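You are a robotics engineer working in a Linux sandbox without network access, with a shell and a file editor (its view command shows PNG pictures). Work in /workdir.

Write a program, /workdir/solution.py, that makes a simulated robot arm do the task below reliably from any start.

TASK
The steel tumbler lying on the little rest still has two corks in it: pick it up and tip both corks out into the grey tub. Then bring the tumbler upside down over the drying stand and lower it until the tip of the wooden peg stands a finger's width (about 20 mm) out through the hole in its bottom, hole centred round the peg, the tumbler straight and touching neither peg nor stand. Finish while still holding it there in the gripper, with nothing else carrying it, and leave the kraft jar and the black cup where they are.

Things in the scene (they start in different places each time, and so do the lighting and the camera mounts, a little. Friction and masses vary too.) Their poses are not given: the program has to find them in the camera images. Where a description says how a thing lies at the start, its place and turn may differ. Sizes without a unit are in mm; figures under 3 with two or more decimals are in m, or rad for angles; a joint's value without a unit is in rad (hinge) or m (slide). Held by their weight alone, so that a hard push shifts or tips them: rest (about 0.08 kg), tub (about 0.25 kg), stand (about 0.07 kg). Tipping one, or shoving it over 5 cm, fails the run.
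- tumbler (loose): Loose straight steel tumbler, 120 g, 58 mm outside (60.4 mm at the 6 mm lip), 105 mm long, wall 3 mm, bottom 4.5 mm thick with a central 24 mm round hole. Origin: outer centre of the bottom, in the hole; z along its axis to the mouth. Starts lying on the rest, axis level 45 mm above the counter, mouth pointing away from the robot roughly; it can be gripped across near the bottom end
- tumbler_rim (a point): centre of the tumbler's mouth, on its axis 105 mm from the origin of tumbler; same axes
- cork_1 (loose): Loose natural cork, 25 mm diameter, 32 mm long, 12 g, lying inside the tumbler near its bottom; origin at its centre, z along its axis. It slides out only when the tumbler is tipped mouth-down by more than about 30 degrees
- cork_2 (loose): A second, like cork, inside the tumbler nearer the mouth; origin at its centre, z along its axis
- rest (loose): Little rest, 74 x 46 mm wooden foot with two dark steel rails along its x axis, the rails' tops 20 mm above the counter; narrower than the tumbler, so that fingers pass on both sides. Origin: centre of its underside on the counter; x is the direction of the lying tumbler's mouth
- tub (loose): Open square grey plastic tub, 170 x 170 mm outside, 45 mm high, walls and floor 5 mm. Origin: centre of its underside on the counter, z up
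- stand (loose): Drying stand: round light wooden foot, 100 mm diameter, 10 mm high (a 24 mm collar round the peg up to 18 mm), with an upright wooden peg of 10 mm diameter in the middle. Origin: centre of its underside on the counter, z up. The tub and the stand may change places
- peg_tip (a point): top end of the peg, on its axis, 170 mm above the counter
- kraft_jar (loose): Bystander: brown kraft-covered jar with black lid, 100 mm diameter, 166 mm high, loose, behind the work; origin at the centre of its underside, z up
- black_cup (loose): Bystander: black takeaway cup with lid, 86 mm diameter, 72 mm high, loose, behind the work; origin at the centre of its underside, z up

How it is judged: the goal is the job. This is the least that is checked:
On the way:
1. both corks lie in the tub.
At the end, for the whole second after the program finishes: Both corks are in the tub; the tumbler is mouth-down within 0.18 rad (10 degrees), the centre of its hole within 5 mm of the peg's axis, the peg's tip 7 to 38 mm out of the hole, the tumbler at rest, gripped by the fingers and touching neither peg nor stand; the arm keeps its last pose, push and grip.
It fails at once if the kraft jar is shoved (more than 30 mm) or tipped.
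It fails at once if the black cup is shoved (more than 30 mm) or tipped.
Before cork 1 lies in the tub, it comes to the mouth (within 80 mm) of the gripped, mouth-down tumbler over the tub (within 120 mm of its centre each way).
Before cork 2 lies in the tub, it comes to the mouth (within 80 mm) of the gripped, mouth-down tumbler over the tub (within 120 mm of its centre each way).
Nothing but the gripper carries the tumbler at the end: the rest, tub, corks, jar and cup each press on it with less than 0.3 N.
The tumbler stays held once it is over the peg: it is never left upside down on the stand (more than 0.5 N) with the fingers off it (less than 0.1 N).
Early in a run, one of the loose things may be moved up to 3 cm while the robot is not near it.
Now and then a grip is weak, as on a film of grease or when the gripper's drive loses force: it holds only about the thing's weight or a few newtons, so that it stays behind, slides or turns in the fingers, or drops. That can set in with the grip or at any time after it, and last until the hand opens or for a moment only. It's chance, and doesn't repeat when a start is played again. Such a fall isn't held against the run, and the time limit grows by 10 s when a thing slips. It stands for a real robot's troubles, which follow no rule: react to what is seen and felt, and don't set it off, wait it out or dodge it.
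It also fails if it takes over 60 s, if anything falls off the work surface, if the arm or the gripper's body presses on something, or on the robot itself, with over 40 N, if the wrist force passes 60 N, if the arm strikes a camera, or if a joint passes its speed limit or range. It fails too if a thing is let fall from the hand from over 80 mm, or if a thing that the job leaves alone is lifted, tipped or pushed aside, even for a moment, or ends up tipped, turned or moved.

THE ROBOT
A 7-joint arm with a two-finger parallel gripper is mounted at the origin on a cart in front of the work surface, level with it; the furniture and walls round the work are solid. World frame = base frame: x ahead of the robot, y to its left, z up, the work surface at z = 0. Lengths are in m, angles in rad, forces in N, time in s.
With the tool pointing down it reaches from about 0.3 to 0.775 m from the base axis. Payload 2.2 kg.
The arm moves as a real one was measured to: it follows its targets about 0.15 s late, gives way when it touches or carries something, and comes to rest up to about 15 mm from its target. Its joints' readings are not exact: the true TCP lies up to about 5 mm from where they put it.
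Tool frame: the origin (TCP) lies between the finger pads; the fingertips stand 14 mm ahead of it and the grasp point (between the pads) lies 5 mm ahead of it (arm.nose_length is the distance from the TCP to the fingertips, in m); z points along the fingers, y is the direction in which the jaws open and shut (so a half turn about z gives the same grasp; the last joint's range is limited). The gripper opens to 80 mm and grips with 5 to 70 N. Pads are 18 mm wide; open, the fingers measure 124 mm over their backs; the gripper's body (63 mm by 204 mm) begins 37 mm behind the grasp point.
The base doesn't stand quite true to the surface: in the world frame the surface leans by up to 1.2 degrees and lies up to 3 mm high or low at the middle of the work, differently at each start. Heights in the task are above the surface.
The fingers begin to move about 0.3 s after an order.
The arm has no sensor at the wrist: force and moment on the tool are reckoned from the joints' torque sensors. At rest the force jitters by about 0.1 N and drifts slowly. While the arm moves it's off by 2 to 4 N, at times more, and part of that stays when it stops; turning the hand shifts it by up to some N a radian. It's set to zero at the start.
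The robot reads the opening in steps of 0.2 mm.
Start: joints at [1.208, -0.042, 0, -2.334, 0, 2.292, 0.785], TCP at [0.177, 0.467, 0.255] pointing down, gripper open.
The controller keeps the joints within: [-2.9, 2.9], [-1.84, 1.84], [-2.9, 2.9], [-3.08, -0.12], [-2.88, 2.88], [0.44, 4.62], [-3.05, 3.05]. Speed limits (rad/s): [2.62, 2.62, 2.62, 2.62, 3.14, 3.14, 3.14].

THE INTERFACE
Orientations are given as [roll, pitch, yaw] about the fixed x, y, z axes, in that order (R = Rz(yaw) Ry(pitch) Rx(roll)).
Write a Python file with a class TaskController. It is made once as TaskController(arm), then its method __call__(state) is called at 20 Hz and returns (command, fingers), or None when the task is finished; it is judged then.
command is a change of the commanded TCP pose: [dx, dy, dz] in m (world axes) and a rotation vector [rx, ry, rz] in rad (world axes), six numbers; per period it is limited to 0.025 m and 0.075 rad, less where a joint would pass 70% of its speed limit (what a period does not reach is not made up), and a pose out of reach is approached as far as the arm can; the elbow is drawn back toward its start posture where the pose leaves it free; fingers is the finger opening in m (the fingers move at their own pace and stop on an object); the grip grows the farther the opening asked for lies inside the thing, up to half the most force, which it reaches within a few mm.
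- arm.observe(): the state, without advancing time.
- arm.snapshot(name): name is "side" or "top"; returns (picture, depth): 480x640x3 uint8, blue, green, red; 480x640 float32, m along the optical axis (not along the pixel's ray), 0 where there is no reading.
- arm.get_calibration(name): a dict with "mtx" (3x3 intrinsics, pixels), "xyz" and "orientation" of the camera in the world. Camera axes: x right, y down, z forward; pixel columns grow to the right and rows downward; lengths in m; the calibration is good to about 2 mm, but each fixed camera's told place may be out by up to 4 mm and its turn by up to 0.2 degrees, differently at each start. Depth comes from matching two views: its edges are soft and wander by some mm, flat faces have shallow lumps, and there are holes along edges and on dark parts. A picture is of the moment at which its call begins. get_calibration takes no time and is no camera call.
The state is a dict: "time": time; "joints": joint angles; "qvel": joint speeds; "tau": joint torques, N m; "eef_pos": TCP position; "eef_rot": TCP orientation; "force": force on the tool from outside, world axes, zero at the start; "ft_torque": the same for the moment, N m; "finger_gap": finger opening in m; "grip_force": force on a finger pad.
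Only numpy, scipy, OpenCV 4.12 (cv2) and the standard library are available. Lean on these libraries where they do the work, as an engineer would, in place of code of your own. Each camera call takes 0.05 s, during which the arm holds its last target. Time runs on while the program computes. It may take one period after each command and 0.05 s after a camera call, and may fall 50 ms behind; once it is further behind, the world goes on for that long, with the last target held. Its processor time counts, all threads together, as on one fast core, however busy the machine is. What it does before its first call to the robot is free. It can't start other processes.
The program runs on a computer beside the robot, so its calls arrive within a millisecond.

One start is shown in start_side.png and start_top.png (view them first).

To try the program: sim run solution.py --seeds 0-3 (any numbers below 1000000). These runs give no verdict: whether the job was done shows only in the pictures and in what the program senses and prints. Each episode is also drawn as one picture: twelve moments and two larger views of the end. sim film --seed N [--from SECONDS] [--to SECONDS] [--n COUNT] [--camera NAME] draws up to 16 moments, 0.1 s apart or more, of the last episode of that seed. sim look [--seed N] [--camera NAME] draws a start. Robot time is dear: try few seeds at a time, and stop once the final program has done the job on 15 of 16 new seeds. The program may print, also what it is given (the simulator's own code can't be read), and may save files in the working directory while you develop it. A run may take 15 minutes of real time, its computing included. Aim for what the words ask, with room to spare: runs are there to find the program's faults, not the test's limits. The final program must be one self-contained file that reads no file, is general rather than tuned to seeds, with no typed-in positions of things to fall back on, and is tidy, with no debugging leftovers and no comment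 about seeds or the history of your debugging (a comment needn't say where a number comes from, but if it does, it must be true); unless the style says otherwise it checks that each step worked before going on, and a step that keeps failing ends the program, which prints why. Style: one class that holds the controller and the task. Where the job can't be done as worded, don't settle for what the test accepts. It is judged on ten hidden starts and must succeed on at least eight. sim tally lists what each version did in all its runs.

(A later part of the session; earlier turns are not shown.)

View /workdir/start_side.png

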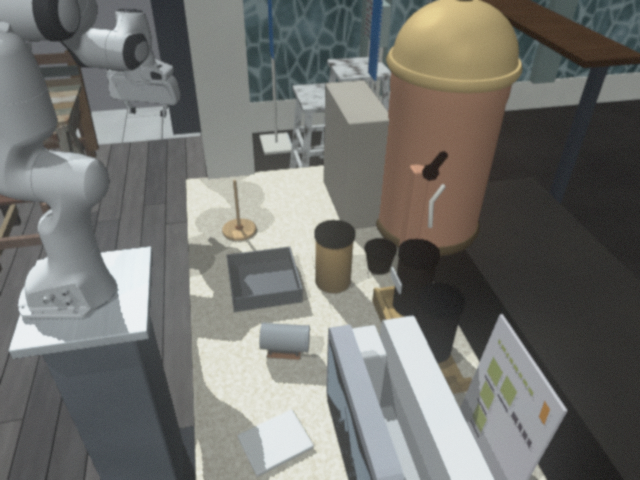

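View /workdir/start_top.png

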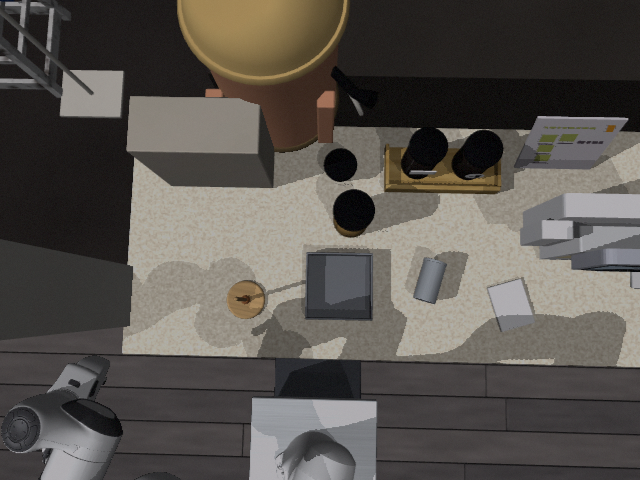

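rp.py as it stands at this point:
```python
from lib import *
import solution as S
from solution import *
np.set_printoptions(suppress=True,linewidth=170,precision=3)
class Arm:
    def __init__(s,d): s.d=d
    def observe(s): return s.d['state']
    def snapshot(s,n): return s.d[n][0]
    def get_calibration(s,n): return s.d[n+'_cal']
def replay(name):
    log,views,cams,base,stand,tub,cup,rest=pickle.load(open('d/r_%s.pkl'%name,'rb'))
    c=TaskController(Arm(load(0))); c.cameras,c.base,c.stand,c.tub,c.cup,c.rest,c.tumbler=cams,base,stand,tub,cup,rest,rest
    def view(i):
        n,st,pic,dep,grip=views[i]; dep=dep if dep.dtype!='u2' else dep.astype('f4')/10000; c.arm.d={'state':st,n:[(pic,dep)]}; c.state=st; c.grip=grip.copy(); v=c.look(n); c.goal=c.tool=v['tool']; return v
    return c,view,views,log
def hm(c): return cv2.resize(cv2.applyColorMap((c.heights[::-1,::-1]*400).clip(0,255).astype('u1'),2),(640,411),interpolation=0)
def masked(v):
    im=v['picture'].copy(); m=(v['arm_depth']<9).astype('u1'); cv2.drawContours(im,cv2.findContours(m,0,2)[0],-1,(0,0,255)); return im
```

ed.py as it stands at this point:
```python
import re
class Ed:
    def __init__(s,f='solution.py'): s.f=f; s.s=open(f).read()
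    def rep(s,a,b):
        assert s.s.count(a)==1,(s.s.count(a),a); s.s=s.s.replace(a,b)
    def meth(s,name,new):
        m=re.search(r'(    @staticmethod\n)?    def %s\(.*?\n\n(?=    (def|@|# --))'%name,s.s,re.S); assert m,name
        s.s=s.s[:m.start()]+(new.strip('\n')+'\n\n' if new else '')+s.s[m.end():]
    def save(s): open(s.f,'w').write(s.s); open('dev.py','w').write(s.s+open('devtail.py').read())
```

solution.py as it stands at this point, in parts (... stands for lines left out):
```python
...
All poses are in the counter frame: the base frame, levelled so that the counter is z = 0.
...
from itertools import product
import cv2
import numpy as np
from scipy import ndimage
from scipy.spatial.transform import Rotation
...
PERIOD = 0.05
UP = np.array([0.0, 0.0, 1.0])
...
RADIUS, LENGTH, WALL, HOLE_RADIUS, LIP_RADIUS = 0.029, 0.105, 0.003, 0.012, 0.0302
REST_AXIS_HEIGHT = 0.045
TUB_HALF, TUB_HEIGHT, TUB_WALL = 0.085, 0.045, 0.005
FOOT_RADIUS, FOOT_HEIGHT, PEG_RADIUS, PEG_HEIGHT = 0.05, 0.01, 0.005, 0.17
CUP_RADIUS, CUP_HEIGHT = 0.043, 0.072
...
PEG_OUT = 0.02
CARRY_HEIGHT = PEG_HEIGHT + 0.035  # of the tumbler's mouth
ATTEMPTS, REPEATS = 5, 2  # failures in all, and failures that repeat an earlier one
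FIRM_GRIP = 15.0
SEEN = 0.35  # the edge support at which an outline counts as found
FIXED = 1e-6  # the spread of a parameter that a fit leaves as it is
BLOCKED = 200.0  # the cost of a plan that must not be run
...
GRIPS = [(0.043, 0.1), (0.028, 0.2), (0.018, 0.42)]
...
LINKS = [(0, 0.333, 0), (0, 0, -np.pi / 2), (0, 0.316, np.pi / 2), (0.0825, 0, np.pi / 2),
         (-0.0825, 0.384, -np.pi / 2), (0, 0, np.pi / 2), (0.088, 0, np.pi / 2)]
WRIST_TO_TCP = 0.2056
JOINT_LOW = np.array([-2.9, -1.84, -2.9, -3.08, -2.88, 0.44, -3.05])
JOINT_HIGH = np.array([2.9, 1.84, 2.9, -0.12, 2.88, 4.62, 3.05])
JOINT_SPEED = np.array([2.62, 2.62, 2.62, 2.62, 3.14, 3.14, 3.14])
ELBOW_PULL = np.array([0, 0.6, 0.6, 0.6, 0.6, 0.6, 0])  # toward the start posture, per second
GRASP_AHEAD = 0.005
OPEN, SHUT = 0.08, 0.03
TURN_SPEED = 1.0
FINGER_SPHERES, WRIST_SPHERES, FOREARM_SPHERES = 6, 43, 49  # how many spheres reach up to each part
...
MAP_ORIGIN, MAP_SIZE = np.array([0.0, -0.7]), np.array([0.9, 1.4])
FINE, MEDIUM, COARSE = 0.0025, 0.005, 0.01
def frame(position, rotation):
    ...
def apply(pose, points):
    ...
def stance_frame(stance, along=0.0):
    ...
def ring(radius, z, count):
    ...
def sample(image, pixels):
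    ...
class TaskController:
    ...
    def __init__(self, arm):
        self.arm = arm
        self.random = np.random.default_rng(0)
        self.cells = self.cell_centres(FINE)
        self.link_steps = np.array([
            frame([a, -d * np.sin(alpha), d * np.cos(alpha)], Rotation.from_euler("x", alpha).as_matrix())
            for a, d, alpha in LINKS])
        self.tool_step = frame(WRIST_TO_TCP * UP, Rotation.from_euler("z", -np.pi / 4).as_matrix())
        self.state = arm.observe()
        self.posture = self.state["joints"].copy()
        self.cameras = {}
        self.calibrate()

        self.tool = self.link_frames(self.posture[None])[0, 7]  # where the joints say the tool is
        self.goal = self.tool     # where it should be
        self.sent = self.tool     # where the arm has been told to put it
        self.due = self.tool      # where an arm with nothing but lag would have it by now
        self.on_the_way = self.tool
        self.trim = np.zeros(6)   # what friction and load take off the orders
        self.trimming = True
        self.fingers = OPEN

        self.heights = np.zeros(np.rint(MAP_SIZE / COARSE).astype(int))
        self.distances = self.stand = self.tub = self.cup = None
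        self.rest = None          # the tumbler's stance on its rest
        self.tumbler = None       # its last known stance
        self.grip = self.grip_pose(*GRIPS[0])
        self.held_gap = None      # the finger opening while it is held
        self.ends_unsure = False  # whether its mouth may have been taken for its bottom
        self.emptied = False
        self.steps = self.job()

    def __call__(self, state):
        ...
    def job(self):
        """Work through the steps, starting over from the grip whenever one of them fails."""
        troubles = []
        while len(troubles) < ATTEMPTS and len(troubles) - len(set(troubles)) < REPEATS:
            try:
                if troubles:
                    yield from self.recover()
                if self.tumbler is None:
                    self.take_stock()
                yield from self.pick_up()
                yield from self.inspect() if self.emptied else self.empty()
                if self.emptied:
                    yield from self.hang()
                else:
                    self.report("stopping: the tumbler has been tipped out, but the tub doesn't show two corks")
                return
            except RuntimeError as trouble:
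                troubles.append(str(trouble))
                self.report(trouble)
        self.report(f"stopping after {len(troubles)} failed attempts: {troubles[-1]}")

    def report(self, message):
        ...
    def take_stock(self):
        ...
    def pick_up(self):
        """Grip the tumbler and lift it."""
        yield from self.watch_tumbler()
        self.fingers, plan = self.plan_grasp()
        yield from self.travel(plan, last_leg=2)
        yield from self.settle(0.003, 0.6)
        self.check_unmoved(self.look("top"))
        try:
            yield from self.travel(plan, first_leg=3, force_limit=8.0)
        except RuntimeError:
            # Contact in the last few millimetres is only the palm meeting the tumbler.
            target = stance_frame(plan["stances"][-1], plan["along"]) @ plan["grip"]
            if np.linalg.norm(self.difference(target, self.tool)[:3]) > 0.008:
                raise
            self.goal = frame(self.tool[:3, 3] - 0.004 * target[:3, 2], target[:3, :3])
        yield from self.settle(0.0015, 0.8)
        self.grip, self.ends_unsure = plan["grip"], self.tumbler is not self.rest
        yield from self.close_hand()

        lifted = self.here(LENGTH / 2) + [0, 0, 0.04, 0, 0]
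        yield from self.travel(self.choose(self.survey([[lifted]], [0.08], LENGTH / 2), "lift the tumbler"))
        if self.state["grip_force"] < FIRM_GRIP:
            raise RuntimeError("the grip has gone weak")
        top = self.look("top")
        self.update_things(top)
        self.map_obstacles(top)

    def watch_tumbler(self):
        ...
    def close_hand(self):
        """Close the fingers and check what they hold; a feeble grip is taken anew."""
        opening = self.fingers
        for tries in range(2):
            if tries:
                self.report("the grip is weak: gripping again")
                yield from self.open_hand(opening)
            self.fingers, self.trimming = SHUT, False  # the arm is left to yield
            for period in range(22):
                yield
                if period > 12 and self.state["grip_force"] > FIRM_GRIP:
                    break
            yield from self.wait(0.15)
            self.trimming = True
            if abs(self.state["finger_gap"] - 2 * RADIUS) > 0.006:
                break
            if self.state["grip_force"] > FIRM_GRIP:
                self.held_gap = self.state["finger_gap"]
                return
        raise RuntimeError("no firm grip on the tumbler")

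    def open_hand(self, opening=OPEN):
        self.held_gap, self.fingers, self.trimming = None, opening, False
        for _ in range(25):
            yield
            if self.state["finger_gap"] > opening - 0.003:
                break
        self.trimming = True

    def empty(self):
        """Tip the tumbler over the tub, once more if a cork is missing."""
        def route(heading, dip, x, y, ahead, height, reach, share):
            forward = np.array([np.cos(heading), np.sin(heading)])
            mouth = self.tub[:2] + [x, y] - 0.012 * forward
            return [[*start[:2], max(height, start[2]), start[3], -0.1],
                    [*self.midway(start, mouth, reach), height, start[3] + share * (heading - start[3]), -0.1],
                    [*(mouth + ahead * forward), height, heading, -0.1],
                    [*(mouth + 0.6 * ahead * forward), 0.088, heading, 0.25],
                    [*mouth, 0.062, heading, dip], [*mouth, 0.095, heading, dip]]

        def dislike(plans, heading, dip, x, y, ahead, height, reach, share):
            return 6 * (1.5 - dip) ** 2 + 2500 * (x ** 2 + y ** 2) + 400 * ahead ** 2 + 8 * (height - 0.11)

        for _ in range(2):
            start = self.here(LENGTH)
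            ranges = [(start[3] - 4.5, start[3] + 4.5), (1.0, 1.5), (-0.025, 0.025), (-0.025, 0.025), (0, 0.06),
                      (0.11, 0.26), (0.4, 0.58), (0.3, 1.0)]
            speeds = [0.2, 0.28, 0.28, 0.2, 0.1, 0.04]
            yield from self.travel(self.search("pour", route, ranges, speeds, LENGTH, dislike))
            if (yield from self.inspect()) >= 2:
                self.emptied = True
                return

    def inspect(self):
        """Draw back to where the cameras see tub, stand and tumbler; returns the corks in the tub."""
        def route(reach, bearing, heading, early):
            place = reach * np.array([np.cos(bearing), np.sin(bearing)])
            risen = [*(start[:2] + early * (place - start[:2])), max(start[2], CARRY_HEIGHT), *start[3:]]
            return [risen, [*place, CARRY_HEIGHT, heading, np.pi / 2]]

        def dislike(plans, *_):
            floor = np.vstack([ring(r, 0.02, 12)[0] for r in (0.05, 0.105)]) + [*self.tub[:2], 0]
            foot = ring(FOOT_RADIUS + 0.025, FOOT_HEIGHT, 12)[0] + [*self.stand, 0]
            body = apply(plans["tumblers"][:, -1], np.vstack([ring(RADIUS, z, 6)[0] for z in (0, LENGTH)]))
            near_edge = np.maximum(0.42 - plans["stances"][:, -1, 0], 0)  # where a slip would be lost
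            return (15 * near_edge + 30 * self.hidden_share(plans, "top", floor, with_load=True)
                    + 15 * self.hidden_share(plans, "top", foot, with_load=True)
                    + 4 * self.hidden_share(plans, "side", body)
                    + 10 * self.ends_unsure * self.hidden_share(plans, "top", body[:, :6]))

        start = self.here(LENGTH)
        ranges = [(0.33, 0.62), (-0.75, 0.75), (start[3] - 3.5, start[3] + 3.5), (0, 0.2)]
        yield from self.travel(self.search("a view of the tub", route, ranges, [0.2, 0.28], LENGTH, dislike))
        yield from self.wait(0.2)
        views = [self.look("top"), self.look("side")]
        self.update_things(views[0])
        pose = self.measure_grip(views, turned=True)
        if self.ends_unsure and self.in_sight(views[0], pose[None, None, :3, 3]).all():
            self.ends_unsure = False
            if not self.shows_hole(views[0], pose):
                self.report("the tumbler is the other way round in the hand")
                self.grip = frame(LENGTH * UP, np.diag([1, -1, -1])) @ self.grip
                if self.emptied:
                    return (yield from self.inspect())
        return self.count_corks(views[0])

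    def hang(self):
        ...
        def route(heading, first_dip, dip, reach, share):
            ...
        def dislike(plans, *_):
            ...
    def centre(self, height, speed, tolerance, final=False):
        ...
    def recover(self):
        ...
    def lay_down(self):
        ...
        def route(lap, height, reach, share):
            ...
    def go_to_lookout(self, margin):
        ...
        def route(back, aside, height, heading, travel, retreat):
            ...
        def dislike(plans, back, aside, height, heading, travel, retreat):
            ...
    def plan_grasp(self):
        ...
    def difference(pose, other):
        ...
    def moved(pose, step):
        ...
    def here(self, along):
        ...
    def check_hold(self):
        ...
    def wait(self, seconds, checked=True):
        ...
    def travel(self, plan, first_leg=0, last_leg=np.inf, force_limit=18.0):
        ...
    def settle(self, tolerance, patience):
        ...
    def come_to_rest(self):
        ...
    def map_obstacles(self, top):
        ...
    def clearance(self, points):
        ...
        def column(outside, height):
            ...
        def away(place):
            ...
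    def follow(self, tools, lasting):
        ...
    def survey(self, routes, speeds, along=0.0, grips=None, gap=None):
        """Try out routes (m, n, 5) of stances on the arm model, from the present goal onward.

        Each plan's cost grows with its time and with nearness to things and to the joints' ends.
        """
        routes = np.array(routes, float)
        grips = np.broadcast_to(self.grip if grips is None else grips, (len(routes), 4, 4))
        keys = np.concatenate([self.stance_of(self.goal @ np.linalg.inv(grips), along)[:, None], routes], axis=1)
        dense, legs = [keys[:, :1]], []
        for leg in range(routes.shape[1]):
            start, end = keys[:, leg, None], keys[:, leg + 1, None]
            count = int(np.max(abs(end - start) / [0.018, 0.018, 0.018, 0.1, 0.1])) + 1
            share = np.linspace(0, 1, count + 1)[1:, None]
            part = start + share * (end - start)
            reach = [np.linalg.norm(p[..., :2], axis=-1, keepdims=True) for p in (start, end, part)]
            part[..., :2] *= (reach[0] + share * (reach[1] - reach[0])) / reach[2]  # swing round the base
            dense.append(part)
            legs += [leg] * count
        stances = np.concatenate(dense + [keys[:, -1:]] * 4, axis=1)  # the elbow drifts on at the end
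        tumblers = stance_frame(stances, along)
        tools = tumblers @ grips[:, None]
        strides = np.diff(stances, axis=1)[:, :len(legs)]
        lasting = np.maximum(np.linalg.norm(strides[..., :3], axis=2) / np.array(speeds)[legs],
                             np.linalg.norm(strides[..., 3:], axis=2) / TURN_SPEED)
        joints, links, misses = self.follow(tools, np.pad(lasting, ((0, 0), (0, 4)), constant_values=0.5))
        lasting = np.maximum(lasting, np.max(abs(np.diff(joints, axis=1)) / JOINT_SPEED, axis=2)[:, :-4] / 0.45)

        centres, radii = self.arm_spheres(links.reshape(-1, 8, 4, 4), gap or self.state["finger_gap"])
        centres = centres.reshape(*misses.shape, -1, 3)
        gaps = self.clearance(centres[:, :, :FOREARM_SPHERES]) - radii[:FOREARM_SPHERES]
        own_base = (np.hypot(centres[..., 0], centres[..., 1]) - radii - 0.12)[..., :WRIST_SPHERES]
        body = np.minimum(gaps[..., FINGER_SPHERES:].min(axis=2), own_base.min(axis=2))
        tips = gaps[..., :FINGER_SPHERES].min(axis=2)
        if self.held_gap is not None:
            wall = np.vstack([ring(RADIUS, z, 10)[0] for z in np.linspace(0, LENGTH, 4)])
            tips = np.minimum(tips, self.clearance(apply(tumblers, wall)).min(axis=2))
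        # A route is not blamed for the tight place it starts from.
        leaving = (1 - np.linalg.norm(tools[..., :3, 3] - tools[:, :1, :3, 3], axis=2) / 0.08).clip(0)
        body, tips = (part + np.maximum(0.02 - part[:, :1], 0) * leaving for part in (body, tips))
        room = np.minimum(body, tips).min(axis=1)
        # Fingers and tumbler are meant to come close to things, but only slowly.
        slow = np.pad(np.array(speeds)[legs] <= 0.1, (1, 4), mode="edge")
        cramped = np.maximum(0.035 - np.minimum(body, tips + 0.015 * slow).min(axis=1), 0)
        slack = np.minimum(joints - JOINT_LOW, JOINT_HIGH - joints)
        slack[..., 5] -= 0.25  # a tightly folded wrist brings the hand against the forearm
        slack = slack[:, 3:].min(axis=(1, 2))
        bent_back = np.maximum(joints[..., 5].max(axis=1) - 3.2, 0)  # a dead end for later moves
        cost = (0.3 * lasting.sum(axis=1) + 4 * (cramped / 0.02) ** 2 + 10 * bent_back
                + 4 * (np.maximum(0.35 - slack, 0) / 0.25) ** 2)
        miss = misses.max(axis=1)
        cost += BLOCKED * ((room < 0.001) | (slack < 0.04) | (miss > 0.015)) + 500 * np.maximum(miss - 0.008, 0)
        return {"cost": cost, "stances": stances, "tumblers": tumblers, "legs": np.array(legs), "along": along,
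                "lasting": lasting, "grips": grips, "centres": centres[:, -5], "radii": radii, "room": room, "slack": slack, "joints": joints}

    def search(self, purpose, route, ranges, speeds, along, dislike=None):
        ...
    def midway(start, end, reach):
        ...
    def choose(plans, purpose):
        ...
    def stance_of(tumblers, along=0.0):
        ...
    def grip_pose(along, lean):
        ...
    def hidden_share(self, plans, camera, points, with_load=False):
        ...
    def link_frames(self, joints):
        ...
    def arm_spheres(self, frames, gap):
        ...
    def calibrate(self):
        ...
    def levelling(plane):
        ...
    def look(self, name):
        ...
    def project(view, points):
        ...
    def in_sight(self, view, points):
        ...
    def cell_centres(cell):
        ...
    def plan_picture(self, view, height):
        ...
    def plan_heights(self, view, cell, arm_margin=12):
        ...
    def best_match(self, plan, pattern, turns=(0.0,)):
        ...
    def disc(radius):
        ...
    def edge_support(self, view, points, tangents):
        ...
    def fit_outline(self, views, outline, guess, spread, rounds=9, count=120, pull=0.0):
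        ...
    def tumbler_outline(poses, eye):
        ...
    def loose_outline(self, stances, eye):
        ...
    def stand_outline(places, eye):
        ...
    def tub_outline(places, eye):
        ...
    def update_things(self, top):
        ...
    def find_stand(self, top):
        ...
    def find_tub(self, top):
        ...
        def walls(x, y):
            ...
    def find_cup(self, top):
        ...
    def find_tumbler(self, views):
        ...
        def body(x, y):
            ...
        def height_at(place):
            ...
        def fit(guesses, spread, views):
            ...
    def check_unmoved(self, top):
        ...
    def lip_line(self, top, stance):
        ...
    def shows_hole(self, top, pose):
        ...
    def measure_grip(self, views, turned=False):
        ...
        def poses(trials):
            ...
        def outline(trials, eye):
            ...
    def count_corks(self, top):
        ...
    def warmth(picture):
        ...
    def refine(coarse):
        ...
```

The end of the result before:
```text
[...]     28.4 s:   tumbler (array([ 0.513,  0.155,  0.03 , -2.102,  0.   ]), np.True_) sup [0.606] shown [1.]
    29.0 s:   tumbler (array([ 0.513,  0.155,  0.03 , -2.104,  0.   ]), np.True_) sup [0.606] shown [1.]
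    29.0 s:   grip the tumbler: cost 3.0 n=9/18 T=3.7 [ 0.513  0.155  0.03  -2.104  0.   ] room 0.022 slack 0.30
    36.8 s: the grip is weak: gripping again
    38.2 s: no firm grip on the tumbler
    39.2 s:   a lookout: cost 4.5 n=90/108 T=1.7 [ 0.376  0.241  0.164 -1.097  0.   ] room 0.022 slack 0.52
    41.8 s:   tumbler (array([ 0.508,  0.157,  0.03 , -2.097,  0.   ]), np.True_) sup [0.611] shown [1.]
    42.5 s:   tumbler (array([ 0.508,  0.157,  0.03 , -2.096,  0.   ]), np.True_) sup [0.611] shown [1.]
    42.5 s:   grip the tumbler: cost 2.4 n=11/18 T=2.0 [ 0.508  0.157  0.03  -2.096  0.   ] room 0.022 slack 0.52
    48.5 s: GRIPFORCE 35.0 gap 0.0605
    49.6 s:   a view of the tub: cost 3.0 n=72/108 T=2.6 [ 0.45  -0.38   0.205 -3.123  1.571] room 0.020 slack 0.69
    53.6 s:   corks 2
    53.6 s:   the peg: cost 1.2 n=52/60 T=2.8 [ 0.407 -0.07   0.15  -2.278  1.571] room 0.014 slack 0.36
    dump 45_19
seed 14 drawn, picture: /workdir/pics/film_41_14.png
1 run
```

```bash
cd /workdir; python3 - <<'E'
from rp import *
c,view,views,log=replay('45_19')
for s,g,t,due,tr in log:
    if 35.3<s['time']<38.6: print(round(s['time'],2),(t[:3,3]*1000).round(0),s['finger_gap'],round(s['grip_force'],1),s['force'].round(1))
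E
```

```text
35.34 [520. 165.  37.] 0.080032 0.0 [-0.6 -0.  -0. ]
35.39 [520. 165.  37.] 0.080032 0.0 [-0.6 -0.3  0. ]
35.44 [520. 165.  37.] 0.080032 0.0 [-0.8 -0.5  0. ]
35.49 [520. 165.  37.] 0.080032 0.0 [-0.9 -0.3  0.2]
35.54 [520. 165.  37.] 0.080032 0.0 [-1.  -0.2  0. ]
35.59 [520. 165.  37.] 0.080032 0.0 [-0.8 -0.4 -0.4]
35.64 [520. 165.  37.] 0.080032 0.0 [-0.7 -0.2 -0.3]
35.69 [520. 165.  37.] 0.080032 0.0 [-0.6 -0.4 -0.1]
35.74 [520. 165.  37.] 0.080032 0.0 [-0.3 -0.2 -0.4]
35.79 [520. 165.  37.] 0.080032 0.0 [-0.6 -0.1 -0.4]
35.84 [520. 165.  37.] 0.080032 0.0 [-1.  -0.3 -0.1]
35.89 [520. 165.  37.] 0.080032 0.0 [-1.2 -0.3 -0.3]
35.94 [520. 165.  37.] 0.080032 0.0 [-1.1 -0.2 -0.4]
35.99 [520. 165.  37.] 0.080032 0.0 [-1.  -0.2 -0.3]
36.04 [520. 165.  37.] 0.080032 0.0 [-0.8 -0.2 -0.2]
36.09 [520. 165.  37.] 0.080032 0.0 [-1.  -0.1 -0.2]
36.14 [520. 165.  37.] 0.080032 0.0 [-0.9  0.2 -0.3]
36.19 [520. 165.  37.] 0.080032 0.0 [-0.9  0.1 -0.2]
36.24 [520. 165.  37.] 0.080032 0.0 [-0.8  0.1 -0.4]
36.29 [520. 165.  37.] 0.080032 0.0 [-0.9  0.1 -0.2]
36.34 [520. 165.  37.] 0.0779 0.0 [-0.7  0.1 -0.2]
36.39 [520. 165.  37.] 0.0738 0.0 [-0.8  0.1 -0.3]
36.44 [520. 165.  37.] 0.069208 0.2 [-1.  -0.1 -0.6]
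36.49 [520. 164.  37.] 0.064288 0.2 [-0.7  0.  -0.9]
36.54 [520. 164.  37.] 0.06068 35.0 [-1.   0.1 -0.3]
36.59 [520. 164.  37.] 0.060516 35.0 [-0.7  0.2 -0.6]
36.64 [520. 164.  37.] 0.060516 35.0 [-0.5  0.1 -0.9]
36.69 [520. 164.  37.] 0.06068 26.2 [-0.5  0.  -0.9]
36.74 [520. 164.  37.] 0.061336 4.9 [-0.4  0.2 -1.1]
36.79 [520. 164.  37.] 0.0615 3.1 [-0.4  0.1 -1. ]
36.84 [520. 164.  37.] 0.0615 2.9 [-0.4  0.4 -1. ]
36.89 [520. 164.  37.] 0.0615 2.9 [-0.4  0.3 -1.1]
36.94 [520. 164.  37.] 0.0615 2.9 [-0.5  0.3 -0.9]
36.99 [520. 164.  37.] 0.0615 2.9 [-0.3  0.3 -1.1]
37.04 [520. 164.  37.] 0.0615 2.9 [-0.4  0.3 -1.1]
37.09 [520. 164.  37.] 0.0615 2.9 [-0.3  0.2 -1. ]
37.14 [520. 164.  37.] 0.0615 2.9 [-0.4  0.3 -1.1]
37.19 [520. 165.  37.] 0.063632 0.0 [-0.3  0.5 -0.8]
37.24 [520. 165.  37.] 0.067732 0.0 [-0.5  0.3 -0.6]
37.29 [520. 165.  37.] 0.072324 0.0 [-0.6 -0.  -0.7]
37.34 [520. 165.  37.] 0.076916 0.0 [-0.5  0.1 -0.8]
37.39 [520. 165.  37.] 0.078884 0.0 [-0.6 -0.  -0.7]
37.44 [520. 165.  37.] 0.07954 0.0 [-0.5  0.1 -0.7]
37.49 [520. 165.  37.] 0.079868 0.0 [-0.6  0.1 -0.8]
37.54 [520. 165.  37.] 0.080032 0.0 [-0.7  0.  -0.7]
37.59 [520. 165.  37.] 0.080032 0.0 [-0.7 -0.2 -0.7]
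37.64 [520. 165.  37.] 0.080032 0.0 [-0.7 -0.  -0.9]
37.69 [520. 165.  37.] 0.080032 0.0 [-0.8 -0.  -0.8]
37.74 [520. 165.  37.] 0.0779 0.0 [-0.7  0.2 -0.5]
37.79 [520. 165.  37.] 0.0738 0.0 [-0.6 -0.  -0.7]
37.84 [520. 165.  37.] 0.069208 0.0 [-0.5  0.1 -0.6]
37.89 [520. 165.  37.] 0.064288 0.0 [-0.3 -0.1 -0.8]
37.94 [520. 165.  37.] 0.060516 35.0 [-0.5  0.  -0.3]
37.99 [520. 165.  37.] 0.060516 35.0 [-0.5  0.  -0.7]
38.04 [520. 165.  37.] 0.060516 35.0 [-0.4 -0.  -0.9]
38.09 [520. 165.  37.] 0.06068 26.2 [-0.3  0.1 -0.8]
38.14 [520. 165.  37.] 0.061172000000000004 9.5 [-0.2  0.  -0.9]
38.19 [520. 165.  37.] 0.061172000000000004 8.3 [-0.2  0.1 -0.9]
38.24 [520. 165.  37.] 0.061172000000000004 8.2 [-0.3  0.2 -1.1]
38.29 [520. 165.  37.] 0.061172000000000004 8.2 [-0.3 -0.1 -1.2]
38.34 [520. 165.  37.] 0.061172000000000004 8.2 [-0.4  0.1 -1.3]
38.39 [520. 165.  37.] 0.061172000000000004 8.2 [-0.1 -0.3 -1.1]
38.44 [520. 165.  37.] 0.061172000000000004 8.2 [-0.1 -0.2 -1.2]
38.49 [520. 165.  37.] 0.061172000000000004 8.2 [-0.1 -0.1 -1.1]
38.54 [520. 165.  37.] 0.061172000000000004 8.2 [-0.  -0.3 -1.1]
38.59 [520. 165.  37.] 0.061172000000000004 8.2 [-0.  -0.1 -1. ]
```

```bash
cd /workdir; python3 - <<'E'
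from ed import *
e=Ed()
e.rep("        for tries in range(2):\n            if tries:","        for tries in range(3):\n            if tries:")
e.rep('''                yield from self.inspect() if self.emptied else self.empty()
                if self.emptied:
                    yield from self.hang()
''','''                if self.tipped:
                    yield from self.inspect()
                for _ in range(2):
                    if not self.emptied:
                        yield from self.pour()
                        yield from self.inspect()
                if self.emptied:
                    yield from self.hang()
''')
e.rep('''    def empty(self):
        """Tip the tumbler over the tub, once more if a cork is missing."""''','''    def pour(self):
        """Tip the tumbler with its mouth low over the tub, then raise it off the corks."""''')
a=e.s.index("        for _ in range(2):\n            start = self.here(LENGTH)"); b=e.s.index("    def inspect")
e.s=e.s[:a]+'''        start = self.here(LENGTH)
        ranges = [(start[3] - 4.5, start[3] + 4.5), (1.0, 1.5), (-0.025, 0.025), (-0.025, 0.025), (0, 0.06),
                  (0.11, 0.26), (0.4, 0.58), (0.3, 1.0)]
        plan = self.search("pour", route, ranges, [0.2, 0.28, 0.28, 0.2, 0.1, 0.04], LENGTH, dislike)
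        yield from self.travel(plan, last_leg=3)
        self.tipped = True
        yield from self.travel(plan, first_leg=4, force_limit=10.0)

'''+e.s[b:]
e.rep("max(height, start[2]), start[3], -0.1],","max(height, start[2]), *start[3:]],")
e.rep("sees tub","sees tub") if 0 else None
e.rep("tub, stand and tumbler; returns the corks in the tub.","tub, stand and tumbler, and check all three.")
e.rep('''        pose = self.measure_grip(views, turned=True)
''','''        self.emptied = self.emptied or self.count_corks(views[0]) >= 2
        pose = self.measure_grip(views, turned=True)
''')
e.rep('''                    return (yield from self.inspect())
        return self.count_corks(views[0])
''','''                    yield from self.inspect()
''')
e.rep("        self.emptied = False\n","        self.tipped = False       # whether it has been tipped over the tub\n        self.emptied = False      # whether both corks have been seen in the tub\n")
e.rep("self.settle(0.0015, 0.8)","self.settle(0.002, 0.8)")
e.rep('''"radii": radii, "room": room, "slack": slack, "joints": joints}''','''"radii": radii}''')
e.save()
E
cat solution.py; awk 'length>120' solution.py
```

```text
"""Empty a tumbler's corks into a tub, then hold it mouth-down over a drying peg.

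All poses are in the counter frame: the base frame, levelled so that the counter is z = 0.
A tumbler "stance" is (x, y, z, heading, dip): a point on its axis, the compass direction
of its mouth, and how far the mouth is tipped below level.
"""
from itertools import product

import cv2
import numpy as np
from scipy import ndimage
from scipy.spatial.transform import Rotation

cv2.setNumThreads(1)

PERIOD = 0.05
UP = np.array([0.0, 0.0, 1.0])

# The things
RADIUS, LENGTH, WALL, HOLE_RADIUS, LIP_RADIUS = 0.029, 0.105, 0.003, 0.012, 0.0302
REST_AXIS_HEIGHT = 0.045
TUB_HALF, TUB_HEIGHT, TUB_WALL = 0.085, 0.045, 0.005
FOOT_RADIUS, FOOT_HEIGHT, PEG_RADIUS, PEG_HEIGHT = 0.05, 0.01, 0.005, 0.17
CUP_RADIUS, CUP_HEIGHT = 0.043, 0.072

# The job
PEG_OUT = 0.02
CARRY_HEIGHT = PEG_HEIGHT + 0.035  # of the tumbler's mouth
ATTEMPTS, REPEATS = 5, 2  # failures in all, and failures that repeat an earlier one
FIRM_GRIP = 15.0
SEEN = 0.35  # the edge support at which an outline counts as found
FIXED = 1e-6  # the spread of a parameter that a fit leaves as it is
BLOCKED = 200.0  # the cost of a plan that must not be run
# Distance from the bottom and lean of the fingers. The first is near the centre of mass, so
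# that gravity hardly twists the grip; the others keep the hand higher, for tight places.
GRIPS = [(0.043, 0.1), (0.028, 0.2), (0.018, 0.42)]

# The arm: modified Denavit-Hartenberg rows (a, d, alpha), the last one running to the TCP
LINKS = [(0, 0.333, 0), (0, 0, -np.pi / 2), (0, 0.316, np.pi / 2), (0.0825, 0, np.pi / 2),
         (-0.0825, 0.384, -np.pi / 2), (0, 0, np.pi / 2), (0.088, 0, np.pi / 2)]
WRIST_TO_TCP = 0.2056
JOINT_LOW = np.array([-2.9, -1.84, -2.9, -3.08, -2.88, 0.44, -3.05])
JOINT_HIGH = np.array([2.9, 1.84, 2.9, -0.12, 2.88, 4.62, 3.05])
JOINT_SPEED = np.array([2.62, 2.62, 2.62, 2.62, 3.14, 3.14, 3.14])
ELBOW_PULL = np.array([0, 0.6, 0.6, 0.6, 0.6, 0.6, 0])  # toward the start posture, per second
GRASP_AHEAD = 0.005
OPEN, SHUT = 0.08, 0.03
TURN_SPEED = 1.0
FINGER_SPHERES, WRIST_SPHERES, FOREARM_SPHERES = 6, 43, 49  # how many spheres reach up to each part

# The plan-view maps cover what the arm can reach
MAP_ORIGIN, MAP_SIZE = np.array([0.0, -0.7]), np.array([0.9, 1.4])
FINE, MEDIUM, COARSE = 0.0025, 0.005, 0.01


def frame(position, rotation):
    """Homogeneous transforms from (stacks of) positions and rotation matrices."""
    out = np.zeros(np.shape(rotation)[:-2] + (4, 4))
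    out[..., :3, :3], out[..., :3, 3], out[..., 3, 3] = rotation, position, 1.0
    return out


def apply(pose, points):
    """Points (n, 3) carried by one pose or a stack of poses."""
    return points @ np.swapaxes(pose[..., :3, :3], -1, -2) + pose[..., None, :3, 3]


def stance_frame(stance, along=0.0):
    """Tumbler frames of stances whose point lies `along` the axis from the bottom."""
    stance = np.asarray(stance, float)
    angles = stance[..., 3:].reshape(-1, 2) + [0, np.pi / 2]
    rotation = Rotation.from_euler("ZY", angles).as_matrix().reshape(stance.shape[:-1] + (3, 3))
    return frame(stance[..., :3] - along * rotation[..., 2], rotation)


def ring(radius, z, count):
    """Points of a circle round the z axis, and their tangents."""
    angle = np.linspace(0, 2 * np.pi, count, endpoint=False)
    c, s = np.cos(angle), np.sin(angle)
    return np.c_[radius * c, radius * s, np.full(count, z)], np.c_[-s, c, np.zeros(count)]


def sample(image, pixels):
    """Bilinear samples of an image at pixels (m, n, 2)."""
    return cv2.remap(image, pixels.astype(np.float32), None, cv2.INTER_LINEAR)


class TaskController:
    """The task is one generator, stepped once a period; a failed check raises RuntimeError."""

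    def __init__(self, arm):
        self.arm = arm
        self.random = np.random.default_rng(0)
        self.cells = self.cell_centres(FINE)
        self.link_steps = np.array([
            frame([a, -d * np.sin(alpha), d * np.cos(alpha)], Rotation.from_euler("x", alpha).as_matrix())
            for a, d, alpha in LINKS])
        self.tool_step = frame(WRIST_TO_TCP * UP, Rotation.from_euler("z", -np.pi / 4).as_matrix())
        self.state = arm.observe()
        self.posture = self.state["joints"].copy()
        self.cameras = {}
        self.calibrate()

        self.tool = self.link_frames(self.posture[None])[0, 7]  # where the joints say the tool is
        self.goal = self.tool     # where it should be
        self.sent = self.tool     # where the arm has been told to put it
        self.due = self.tool      # where an arm with nothing but lag would have it by now
        self.on_the_way = self.tool
        self.trim = np.zeros(6)   # what friction and load take off the orders
        self.trimming = True
        self.fingers = OPEN

        self.heights = np.zeros(np.rint(MAP_SIZE / COARSE).astype(int))
        self.distances = self.stand = self.tub = self.cup = None
        self.rest = None          # the tumbler's stance on its rest
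        self.tumbler = None       # its last known stance
        self.grip = self.grip_pose(*GRIPS[0])
        self.held_gap = None      # the finger opening while it is held
        self.ends_unsure = False  # whether its mouth may have been taken for its bottom
        self.tipped = False       # whether it has been tipped over the tub
        self.emptied = False      # whether both corks have been seen in the tub
        self.steps = self.job()

    def __call__(self, state):
        periods = max(1, round((state["time"] - self.state["time"]) / PERIOD))
        self.state = state
        self.tool = self.link_frames(state["joints"][None])[0, 7]
        for _ in range(periods):
            self.due = self.moved(self.due, 0.35 * self.difference(self.on_the_way, self.due))
            self.on_the_way = self.sent
        if self.trimming:
            self.trim += 0.25 * (self.difference(self.due, self.tool) - self.trim)
        try:
            next(self.steps)
        except StopIteration:
            return None
        step = self.difference(self.moved(self.goal, self.trim), self.sent)
        step[:3] *= 0.024 / max(np.linalg.norm(step[:3]), 0.024)
        step[3:] *= 0.072 / max(np.linalg.norm(step[3:]), 0.072)
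        self.sent = self.moved(self.sent, step)
        return (step.reshape(2, 3) @ self.base[:3, :3]).ravel(), self.fingers

    # ------------------------------------------------------------------ the task

    def job(self):
        """Work through the steps, starting over from the grip whenever one of them fails."""
        troubles = []
        while len(troubles) < ATTEMPTS and len(troubles) - len(set(troubles)) < REPEATS:
            try:
                if troubles:
                    yield from self.recover()
                if self.tumbler is None:
                    self.take_stock()
                yield from self.pick_up()
                if self.tipped:
                    yield from self.inspect()
                for _ in range(2):
                    if not self.emptied:
                        yield from self.pour()
                        yield from self.inspect()
                if self.emptied:
                    yield from self.hang()
                else:
                    self.report("stopping: the tumbler has been tipped out, but the tub doesn't show two corks")
                return
            except RuntimeError as trouble:
                troubles.append(str(trouble))
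                self.report(trouble)
        self.report(f"stopping after {len(troubles)} failed attempts: {troubles[-1]}")

    def report(self, message):
        print(f"{self.state['time']:.1f} s: {message}")

    def take_stock(self):
        """Find everything from the start pose, and line the side camera up on the stand."""
        top = self.look("top")
        self.update_things(top)
        if self.stand is None or self.tub is None:
            raise RuntimeError("can't find the stand and the tub")
        seen = self.fit_outline([self.look("side")], self.stand_outline, self.stand, [0.005, 0.009], count=200)[0]
        self.cameras["side"]["pose"][:2, 3] += self.stand - seen
        self.tumbler, _ = self.find_tumbler([top])
        if self.tumbler is None:
            raise RuntimeError("can't find the tumbler")
        self.map_obstacles(top)

    def pick_up(self):
        """Grip the tumbler and lift it."""
        yield from self.watch_tumbler()
        self.fingers, plan = self.plan_grasp()
        yield from self.travel(plan, last_leg=2)
        yield from self.settle(0.003, 0.6)
        self.check_unmoved(self.look("top"))
        try:
            yield from self.travel(plan, first_leg=3, force_limit=8.0)
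        except RuntimeError:
            # Contact in the last few millimetres is only the palm meeting the tumbler.
            target = stance_frame(plan["stances"][-1], plan["along"]) @ plan["grip"]
            if np.linalg.norm(self.difference(target, self.tool)[:3]) > 0.008:
                raise
            self.goal = frame(self.tool[:3, 3] - 0.004 * target[:3, 2], target[:3, :3])
        yield from self.settle(0.002, 0.8)
        self.grip, self.ends_unsure = plan["grip"], self.tumbler is not self.rest
        yield from self.close_hand()

        lifted = self.here(LENGTH / 2) + [0, 0, 0.04, 0, 0]
        yield from self.travel(self.choose(self.survey([[lifted]], [0.08], LENGTH / 2), "lift the tumbler"))
        if self.state["grip_force"] < FIRM_GRIP:
            raise RuntimeError("the grip has gone weak")
        top = self.look("top")
        self.update_things(top)
        self.map_obstacles(top)

    def watch_tumbler(self):
        """Look from close by until two looks agree on where the tumbler is."""
        on_rest = np.linalg.norm(self.tumbler[:3] - self.rest[:3]) < 0.03
        margin, in_view = 0.02 if on_rest else 0.1, False
        for _ in range(8):
            if in_view:
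                yield from self.wait(0.3)
            else:
                yield from self.go_to_lookout(margin)
            views = [self.look("top"), self.look("side")]
            self.update_things(views[0])
            found, in_view = self.find_tumbler(views)
            if found is None:
                margin += 0.1
                if margin > 0.25:
                    break
                continue
            shift, self.tumbler = np.linalg.norm(found[:2] - self.tumbler[:2]), found
            if in_view and shift < 0.004:
                self.map_obstacles(views[0])
                return
            margin = min(margin + 0.015, 0.06)
        raise RuntimeError("can't get a steady view of the tumbler")

    def close_hand(self):
        """Close the fingers and check what they hold; a feeble grip is taken anew."""
        opening = self.fingers
        for tries in range(3):
            if tries:
                self.report("the grip is weak: gripping again")
                yield from self.open_hand(opening)
            self.fingers, self.trimming = SHUT, False  # the arm is left to yield
            for period in range(22):
                yield
                if period > 12 and self.state["grip_force"] > FIRM_GRIP:
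                    break
            yield from self.wait(0.15)
            self.trimming = True
            if abs(self.state["finger_gap"] - 2 * RADIUS) > 0.006:
                break
            if self.state["grip_force"] > FIRM_GRIP:
                self.held_gap = self.state["finger_gap"]
                return
        raise RuntimeError("no firm grip on the tumbler")

    def open_hand(self, opening=OPEN):
        self.held_gap, self.fingers, self.trimming = None, opening, False
        for _ in range(25):
            yield
            if self.state["finger_gap"] > opening - 0.003:
                break
        self.trimming = True

    def pour(self):
        """Tip the tumbler with its mouth low over the tub, then raise it off the corks."""
        def route(heading, dip, x, y, ahead, height, reach, share):
            forward = np.array([np.cos(heading), np.sin(heading)])
            mouth = self.tub[:2] + [x, y] - 0.012 * forward
            return [[*start[:2], max(height, start[2]), *start[3:]],
                    [*self.midway(start, mouth, reach), height, start[3] + share * (heading - start[3]), -0.1],
                    [*(mouth + ahead * forward), height, heading, -0.1],
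                    [*(mouth + 0.6 * ahead * forward), 0.088, heading, 0.25],
                    [*mouth, 0.062, heading, dip], [*mouth, 0.095, heading, dip]]

        def dislike(plans, heading, dip, x, y, ahead, height, reach, share):
            return 6 * (1.5 - dip) ** 2 + 2500 * (x ** 2 + y ** 2) + 400 * ahead ** 2 + 8 * (height - 0.11)

        start = self.here(LENGTH)
        ranges = [(start[3] - 4.5, start[3] + 4.5), (1.0, 1.5), (-0.025, 0.025), (-0.025, 0.025), (0, 0.06),
                  (0.11, 0.26), (0.4, 0.58), (0.3, 1.0)]
        plan = self.search("pour", route, ranges, [0.2, 0.28, 0.28, 0.2, 0.1, 0.04], LENGTH, dislike)
        yield from self.travel(plan, last_leg=3)
        self.tipped = True
        yield from self.travel(plan, first_leg=4, force_limit=10.0)

    def inspect(self):
        """Draw back to where the cameras see tub, stand and tumbler, and check all three."""
        def route(reach, bearing, heading, early):
            place = reach * np.array([np.cos(bearing), np.sin(bearing)])
            risen = [*(start[:2] + early * (place - start[:2])), max(start[2], CARRY_HEIGHT), *start[3:]]
            return [risen, [*place, CARRY_HEIGHT, heading, np.pi / 2]]

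        def dislike(plans, *_):
            floor = np.vstack([ring(r, 0.02, 12)[0] for r in (0.05, 0.105)]) + [*self.tub[:2], 0]
            foot = ring(FOOT_RADIUS + 0.025, FOOT_HEIGHT, 12)[0] + [*self.stand, 0]
            body = apply(plans["tumblers"][:, -1], np.vstack([ring(RADIUS, z, 6)[0] for z in (0, LENGTH)]))
            near_edge = np.maximum(0.42 - plans["stances"][:, -1, 0], 0)  # where a slip would be lost
            return (15 * near_edge + 30 * self.hidden_share(plans, "top", floor, with_load=True)
                    + 15 * self.hidden_share(plans, "top", foot, with_load=True)
                    + 4 * self.hidden_share(plans, "side", body)
                    + 10 * self.ends_unsure * self.hidden_share(plans, "top", body[:, :6]))

        start = self.here(LENGTH)
        ranges = [(0.33, 0.62), (-0.75, 0.75), (start[3] - 3.5, start[3] + 3.5), (0, 0.2)]
        yield from self.travel(self.search("a view of the tub", route, ranges, [0.2, 0.28], LENGTH, dislike))
        yield from self.wait(0.2)
        views = [self.look("top"), self.look("side")]
        self.update_things(views[0])
        self.emptied = self.emptied or self.count_corks(views[0]) >= 2
        pose = self.measure_grip(views, turned=True)
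        if self.ends_unsure and self.in_sight(views[0], pose[None, None, :3, 3]).all():
            self.ends_unsure = False
            if not self.shows_hole(views[0], pose):
< truncated lines 317-825 >
...s, float), np.array(spread, float)
        for _ in range(rounds):
            trials = mean + scatter * self.random.standard_normal((count, len(mean)))
            trials[0] = mean
            score = -pull * np.log1p(((trials - guess) / spread) ** 2).sum(axis=1)
            support, shown = [], []
            for view in views:
                points, tangents, faces = outline(trials, view["pose"][:3, 3])
                weight = faces * self.in_sight(view, points[:1])[0]
                total = self.edge_support(view, points, tangents) @ weight
                score += total
                support.append(total[0] / max(weight.sum(), 1))
                shown.append(weight.sum() / faces.sum())
            elite = trials[np.argsort(-score)[:count // 10]]
            mean, scatter = elite.mean(axis=0), 0.25 * scatter + 0.75 * elite.std(axis=0)
        return mean, np.array(support), np.array(shown)

    # ------------------------------------------------------------------ the things

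    @staticmethod
    def tumbler_outline(poses, eye):
        """Edge points, tangents and facing weights of tumblers (m, 4, 4) seen from eye."""
        local_eye = np.linalg.solve(poses[0], np.r_[eye, 1])[:3]
        sight = local_eye / np.linalg.norm(local_eye)
        bearing = np.arctan2(sight[1], sight[0])
        points, tangents, faces = [], [], []
        for angle in (bearing - np.pi / 2, bearing + np.pi / 2):
            points.append([[RADIUS * np.cos(angle), RADIUS * np.sin(angle), z] for z in np.linspace(0.005, 0.095, 14)])
            tangents.append(np.tile(UP, (14, 1)))
            faces.append(np.full(14, np.hypot(*sight[:2])))
        bottom_on, mouth_on = sight[2] < 0, sight[2] > 0.08
        for radius, z, whole, near_half in ((RADIUS, 0, bottom_on, True), (LIP_RADIUS, LENGTH, mouth_on, True),
                                            (HOLE_RADIUS, 0, sight[2] < -0.6, False),
                                            (RADIUS - WALL, 0, sight[2] < -0.8, False)):
            circle, tangent = ring(radius, z, 28)
            points.append(circle)
            tangents.append(tangent)
            faces.append(whole | near_half & (circle[:, :2] @ local_eye[:2] > radius ** 2))
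        points.append(ring(RADIUS - WALL / 2, 0, 40)[0])  # the wall's bright end round the dark bottom
        tangents.append(np.zeros((40, 3)))
        faces.append(np.full(40, 2.0 * (sight[2] < -0.25)))
        points, tangents, faces = np.vstack(points), np.vstack(tangents), np.concatenate(faces)
        used = faces > 0
        return apply(poses, points[used]), tangents[used] @ np.swapaxes(poses[:, :3, :3], 1, 2), faces[used]

    def loose_outline(self, stances, eye):
        return self.tumbler_outline(stance_frame(stances, LENGTH / 2), eye)

    @staticmethod
    def stand_outline(places, eye):
        """Outline of stands at places (m, 2): the foot's edges and the peg's sides."""
        places = np.pad(places, ((0, 0), (0, 1)))
        toward = (eye - places[0])[:2] / np.linalg.norm((eye - places[0])[:2])
        foot, tangents = ring(FOOT_RADIUS, FOOT_HEIGHT, 48)
        near = foot[:, :2] @ toward > 0
        side = PEG_RADIUS * np.array([-toward[1], toward[0]])
        peg = [[*(s * side), z] for s in (-1, 1) for z in np.linspace(0.03, PEG_HEIGHT - 0.005, 14)]
        points = np.vstack([foot, foot[near] * [1, 1, 0], peg])
        faces = np.r_[np.where(near, 0.5, 1), np.full(near.sum(), 0.5), np.ones(28)]
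        return points + places[:, None], np.vstack([tangents, tangents[near], np.tile(UP, (28, 1))]), faces

    @staticmethod
    def tub_outline(places, eye):
        """Outline of the rims of tubs at places (m, 3): x, y and turn."""
        edge = np.array([[half, y, TUB_HEIGHT] for half in (TUB_HALF, TUB_HALF - TUB_WALL)
                         for y in np.linspace(-0.075, 0.075, 10)])
        turns = places[:, 2:] + np.arange(4) * np.pi / 2
        sides = Rotation.from_euler("z", turns.reshape(-1, 1)).as_matrix().reshape(-1, 4, 3, 3)
        points = (edge @ np.swapaxes(sides, 2, 3)).reshape(len(places), -1, 3)
        points[..., :2] += places[:, None, :2]
        return points, np.repeat(sides[..., 1], len(edge), axis=1), np.ones(4 * len(edge))

    def update_things(self, top):
        """Take over the places of those things that are in clear sight."""
        for name, place in (("cup", self.find_cup(top)), ("stand", self.find_stand(top)),
                            ("tub", self.find_tub(top))):
            known = getattr(self, name)
            if place is not None and (known is None or np.linalg.norm(place[:2] - known[:2]) < 0.06):
                setattr(self, name, place)

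    def find_stand(self, top):
        """The stand's place, or None if it isn't in clear sight."""
        flat = np.nan_to_num(self.plan_heights(top, COARSE)) < 0.03
        warmth = self.warmth(self.plan_picture(top, FOOT_HEIGHT)).clip(0, 0.3) * self.refine(flat)
        score, place, _ = self.best_match(warmth, self.disc(FOOT_RADIUS))
        place, support, shown = self.fit_outline([top], self.stand_outline, place, [0.003, 0.003], count=80)
        return place if score > 0.06 and support[0] > 0.4 and shown[0] > 0.75 else None

    def find_tub(self, top):
        """The tub's place and turn, or None if it isn't in clear sight."""
        def walls(x, y):
            gap = abs(np.maximum(abs(x), abs(y)) - TUB_HALF + TUB_WALL / 2)
            return gap < 0.006, (gap > 0.014) & (gap < 0.028)

        heights = self.plan_heights(top, MEDIUM)
        low = np.where(heights < 0.055, heights, 0.008).clip(0, 0.025)
        score, place, turn = self.best_match(low, walls, np.arange(0, np.pi / 2, np.pi / 24))
        place, support, shown = self.fit_outline([top], self.tub_outline, [*place, turn], [0.005, 0.005, 0.06])
        return place if score > 0.005 and support[0] > 0.4 and shown[0] > 0.7 else None

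    def find_cup(self, top):
        """The black cup's place, or None if it isn't in clear sight."""
        grey = self.plan_picture(top, CUP_HEIGHT).mean(axis=2)
        heights = self.plan_heights(top, COARSE)
        level = ~(abs(heights - CUP_HEIGHT) > 0.03) & (ndimage.maximum_filter(np.nan_to_num(heights), 3) < 0.11)
        score, place, _ = self.best_match((grey > 0) * (grey < 55) * self.refine(level), self.disc(CUP_RADIUS))
        hidden = not self.in_sight(top, ring(CUP_RADIUS, CUP_HEIGHT, 12)[0][None] + [*place, 0]).all()
        return place if score > 0.6 and not hidden else None

    def find_tumbler(self, views):
        """The loose tumbler's stance about its middle (or None), and whether all of it is in sight."""
        def body(x, y):
            gap = np.maximum(abs(x) - LENGTH / 2, abs(y) - RADIUS)
            return gap < -0.003, (gap > 0.004) & (gap < 0.018)

        def height_at(place):
            return np.median(heights[np.linalg.norm(places - place, axis=-1) < 0.013])

        def fit(guesses, spread, views):
            fits = [self.fit_outline(views, self.loose_outline, guess, spread, 11, 160, 0.3) for guess in guesses]
            stance, support, shown = max(fits, key=lambda option: option[1].sum())
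            return stance, support[0], shown[0]

        places = self.cell_centres(MEDIUM)
        heights = self.plan_heights(views[0], MEDIUM, arm_margin=4)
        gaps, nearest = ndimage.distance_transform_edt(np.isnan(heights), return_indices=True)
        heights = np.where(gaps < 3, heights[tuple(nearest)], 0.0)
        heights[ndimage.maximum_filter(heights, 5) > 0.14] = 0
        if self.cup is not None:
            heights[np.linalg.norm(places - self.cup, axis=-1) < CUP_RADIUS + 0.005] = 0
        lying, place, turn = self.best_match(heights.clip(0, 0.05), body, np.arange(0, np.pi, np.pi / 18))
        standing, spot, _ = self.best_match(heights.clip(0.05, 0.09), self.disc(RADIUS))

        if standing > 0.022 and lying < 0.034:
            on_peg = np.linalg.norm(spot - self.stand) < FOOT_RADIUS
            guess = [*spot, LENGTH / 2 + (FOOT_HEIGHT if on_peg else TUB_WALL / 2), 0, np.pi / 2]
            stance, support, shown = fit([guess], [0.005, 0.005, 0.002, FIXED, FIXED], views)
            if on_peg:
                self.stand = stance[:2]
            elif not self.shows_hole(views[0], stance_frame(stance, LENGTH / 2)):
                stance[4] = -np.pi / 2
        elif lying > 0.02:
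            expected = 0.0 if self.rest is None else self.rest[3]
            turn += np.pi * round((expected - turn) / np.pi)
            ahead = np.array([np.cos(turn), np.sin(turn)])
            dip = np.arctan2(height_at(place - 0.03 * ahead) - height_at(place + 0.03 * ahead), 0.06)
            middle = height_at(place) - RADIUS / np.cos(dip)
            starts = [place + shift * ahead for shift in (-0.008, 0, 0.008)]
            on_rest = self.rest is None or (np.linalg.norm(place - self.rest[:2]) < 0.05 and abs(dip) < 0.25
                                            and middle > REST_AXIS_HEIGHT - 0.008 and abs(turn - expected) < 0.7)
            if on_rest or abs(dip) < 0.25:
                in_tub = np.linalg.norm(place - self.tub[:2]) < TUB_HALF
                middle = REST_AXIS_HEIGHT if on_rest else max(LIP_RADIUS + TUB_WALL * in_tub, middle - 0.003)
                stance, support, shown = fit([[*start, middle, turn, 0] for start in starts],
                                             [0.005, 0.005, FIXED, 0.1, FIXED], views[:1])
            else:
                stance, support, shown = fit([[*start, middle, turn, dip] for start in starts],
                                             [0.005, 0.005, 0.002, 0.1, 0.06], views)
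            reverse = stance * [1, 1, 1, 1, -1] - [0, 0, 0, np.copysign(np.pi, stance[3]), 0]
            if on_rest and support > SEEN:
                self.rest = stance
            elif self.lip_line(views[0], reverse) > self.lip_line(views[0], stance):
                stance = reverse
        else:
            return None, False
        return (stance, shown > 0.85) if support > SEEN else (None, False)

    def check_unmoved(self, top):
        """Check on what still shows of the tumbler under the hand that it hasn't been moved."""
        stayed, moved = (self.fit_outline([top], self.loose_outline, self.tumbler, [reach, reach, FIXED, FIXED, FIXED])
                         for reach in (0.001, 0.015))
        shifted = np.linalg.norm(moved[0] - self.tumbler) > 0.008
        if shifted and min(stayed[2][0], moved[2][0]) > 0.12 and moved[1][0] > stayed[1][0] + 0.15:
            raise RuntimeError("the tumbler has been moved")

    def lip_line(self, top, stance):
        """How clearly a lying tumbler shows a thin dark line, with steel on both sides, at its lip."""
        pose = stance_frame(stance, LENGTH / 2)
        eye = np.linalg.solve(pose, top["pose"][:, 3])
        angle, z = np.meshgrid(np.arctan2(eye[1], eye[0]) + np.linspace(-0.9, 0.9, 19),
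                               LENGTH + np.arange(-15, 3) * 0.001)
        points = apply(pose, np.dstack([RADIUS * np.cos(angle), RADIUS * np.sin(angle), z]))
        tone = sample(np.sqrt(top["picture"], dtype=np.float32), self.project(top, points)[0])
        inner, line, outer = tone[:-6], tone[3:-3], tone[6:]
        # The cap keeps the much darker sliver of the bottom from outdoing the lip's faint line.
        darkness = np.minimum(np.minimum(inner, outer) - line, 0.6)
        return np.max(np.mean(darkness - 0.7 * abs(inner - outer), axis=(1, 2)))

    def shows_hole(self, top, pose):
        """Whether the top camera sees the hole's edge on a tumbler with this pose."""
        points, tangents = ring(HOLE_RADIUS, 0, 24)
        return self.edge_support(top, apply(pose[None], points), tangents @ pose[:3, :3].T).mean() > 0.31

    def measure_grip(self, views, turned=False):
        """Fit the held, mouth-down tumbler to the views, update the grip and return its pose."""
        def poses(trials):
            swing = Rotation.from_euler("y", trials[:, 3:]).as_matrix()
            return expected @ frame(trials[:, :3] + pivot - swing @ pivot, swing)

        def outline(trials, eye):
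            return self.tumbler_outline(poses(trials), eye)

        expected = views[0]["tool"] @ np.linalg.inv(self.grip)
        pivot = self.grip[2, 3] * UP
        spread = [0.004, 0.004, 0.005, 0.07 if turned else FIXED]
        fits = []
        for slide in np.arange(0, pivot[2], 0.012):
            fit, support, shown = self.fit_outline(views, outline, [0, 0, slide, 0], spread, 10, 160, pull=0.5)
            fits.append((support @ shown - 0.02 * (abs(fit[2]) > 0.012), fit, support, shown))
        _, fit, support, shown = max(fits, key=lambda option: option[0])
        if turned:
            # Only a clear side view can tell the turn, and a slight one is not told from noise.
            fit *= (shown[1] > 0.6) * np.array([1, 1, 1, abs(fit[3]) > 0.05])
        elif support[0] < 0.3 or shown[0] < 0.5:
            raise RuntimeError("the top camera doesn't show the tumbler's bottom where it should be")
        pose = poses(fit[None])[0]
        self.grip = np.linalg.inv(pose) @ views[0]["tool"]
        if self.grip[2, 3] < 0.006:
            raise RuntimeError("the tumbler has slid to the very edge of the pads")
        return pose

    def count_corks(self, top):
        """How many corks lie in the tub; a patch too long for one cork counts as two."""
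        cell = 0.0015
        x, y = np.mgrid[-52:53, -52:53] * cell
        c, s = np.cos(self.tub[2]), np.sin(self.tub[2])
        points = np.dstack([self.tub[0] + c * x - s * y, self.tub[1] + s * x + c * y, np.full(x.shape, 0.025)])
        picture = sample(top["picture"].astype(np.float32), self.project(top, points)[0])
        warmth = self.warmth(cv2.GaussianBlur(picture, (0, 0), 0.8))
        # A cork on its end shows only a brown ring, which the closing joins up.
        mask = (warmth > np.median(warmth) + 0.08).astype(np.uint8)
        mask = cv2.morphologyEx(mask, cv2.MORPH_CLOSE, np.ones((5, 5)))
        corks = 0
        for contour in cv2.findContours(mask, cv2.RETR_EXTERNAL, cv2.CHAIN_APPROX_NONE)[0]:
            width, span = min(cv2.minAreaRect(contour)[1]) * cell, 2 * cv2.minEnclosingCircle(contour)[1] * cell
            if width > 0.008 and span > 0.018:
                corks += 2 if span > 0.048 else 1
        return corks

    @staticmethod
    def warmth(picture):
        """How much redder than blue each pixel is, whatever its brightness."""
        return (picture[..., 2] - picture[..., 0]) / (picture[..., 2] + picture[..., 0] + 10)

    @staticmethod
    def refine(coarse):
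        """A coarse plan view on the fine grid."""
        return np.kron(coarse, np.ones((round(COARSE / FINE),) * 2))
            return [[*start[:2], max(start[2], height), *start[3:]], [*self.midway(start, laid, reach), height, *turned],
        ranges = [(0.05, 0.2), (-swing, swing), (0.125, 0.28), (start[3] - 4.0, start[3] + 4.0), (0.13, 0.28), (0, 0.06)]
```

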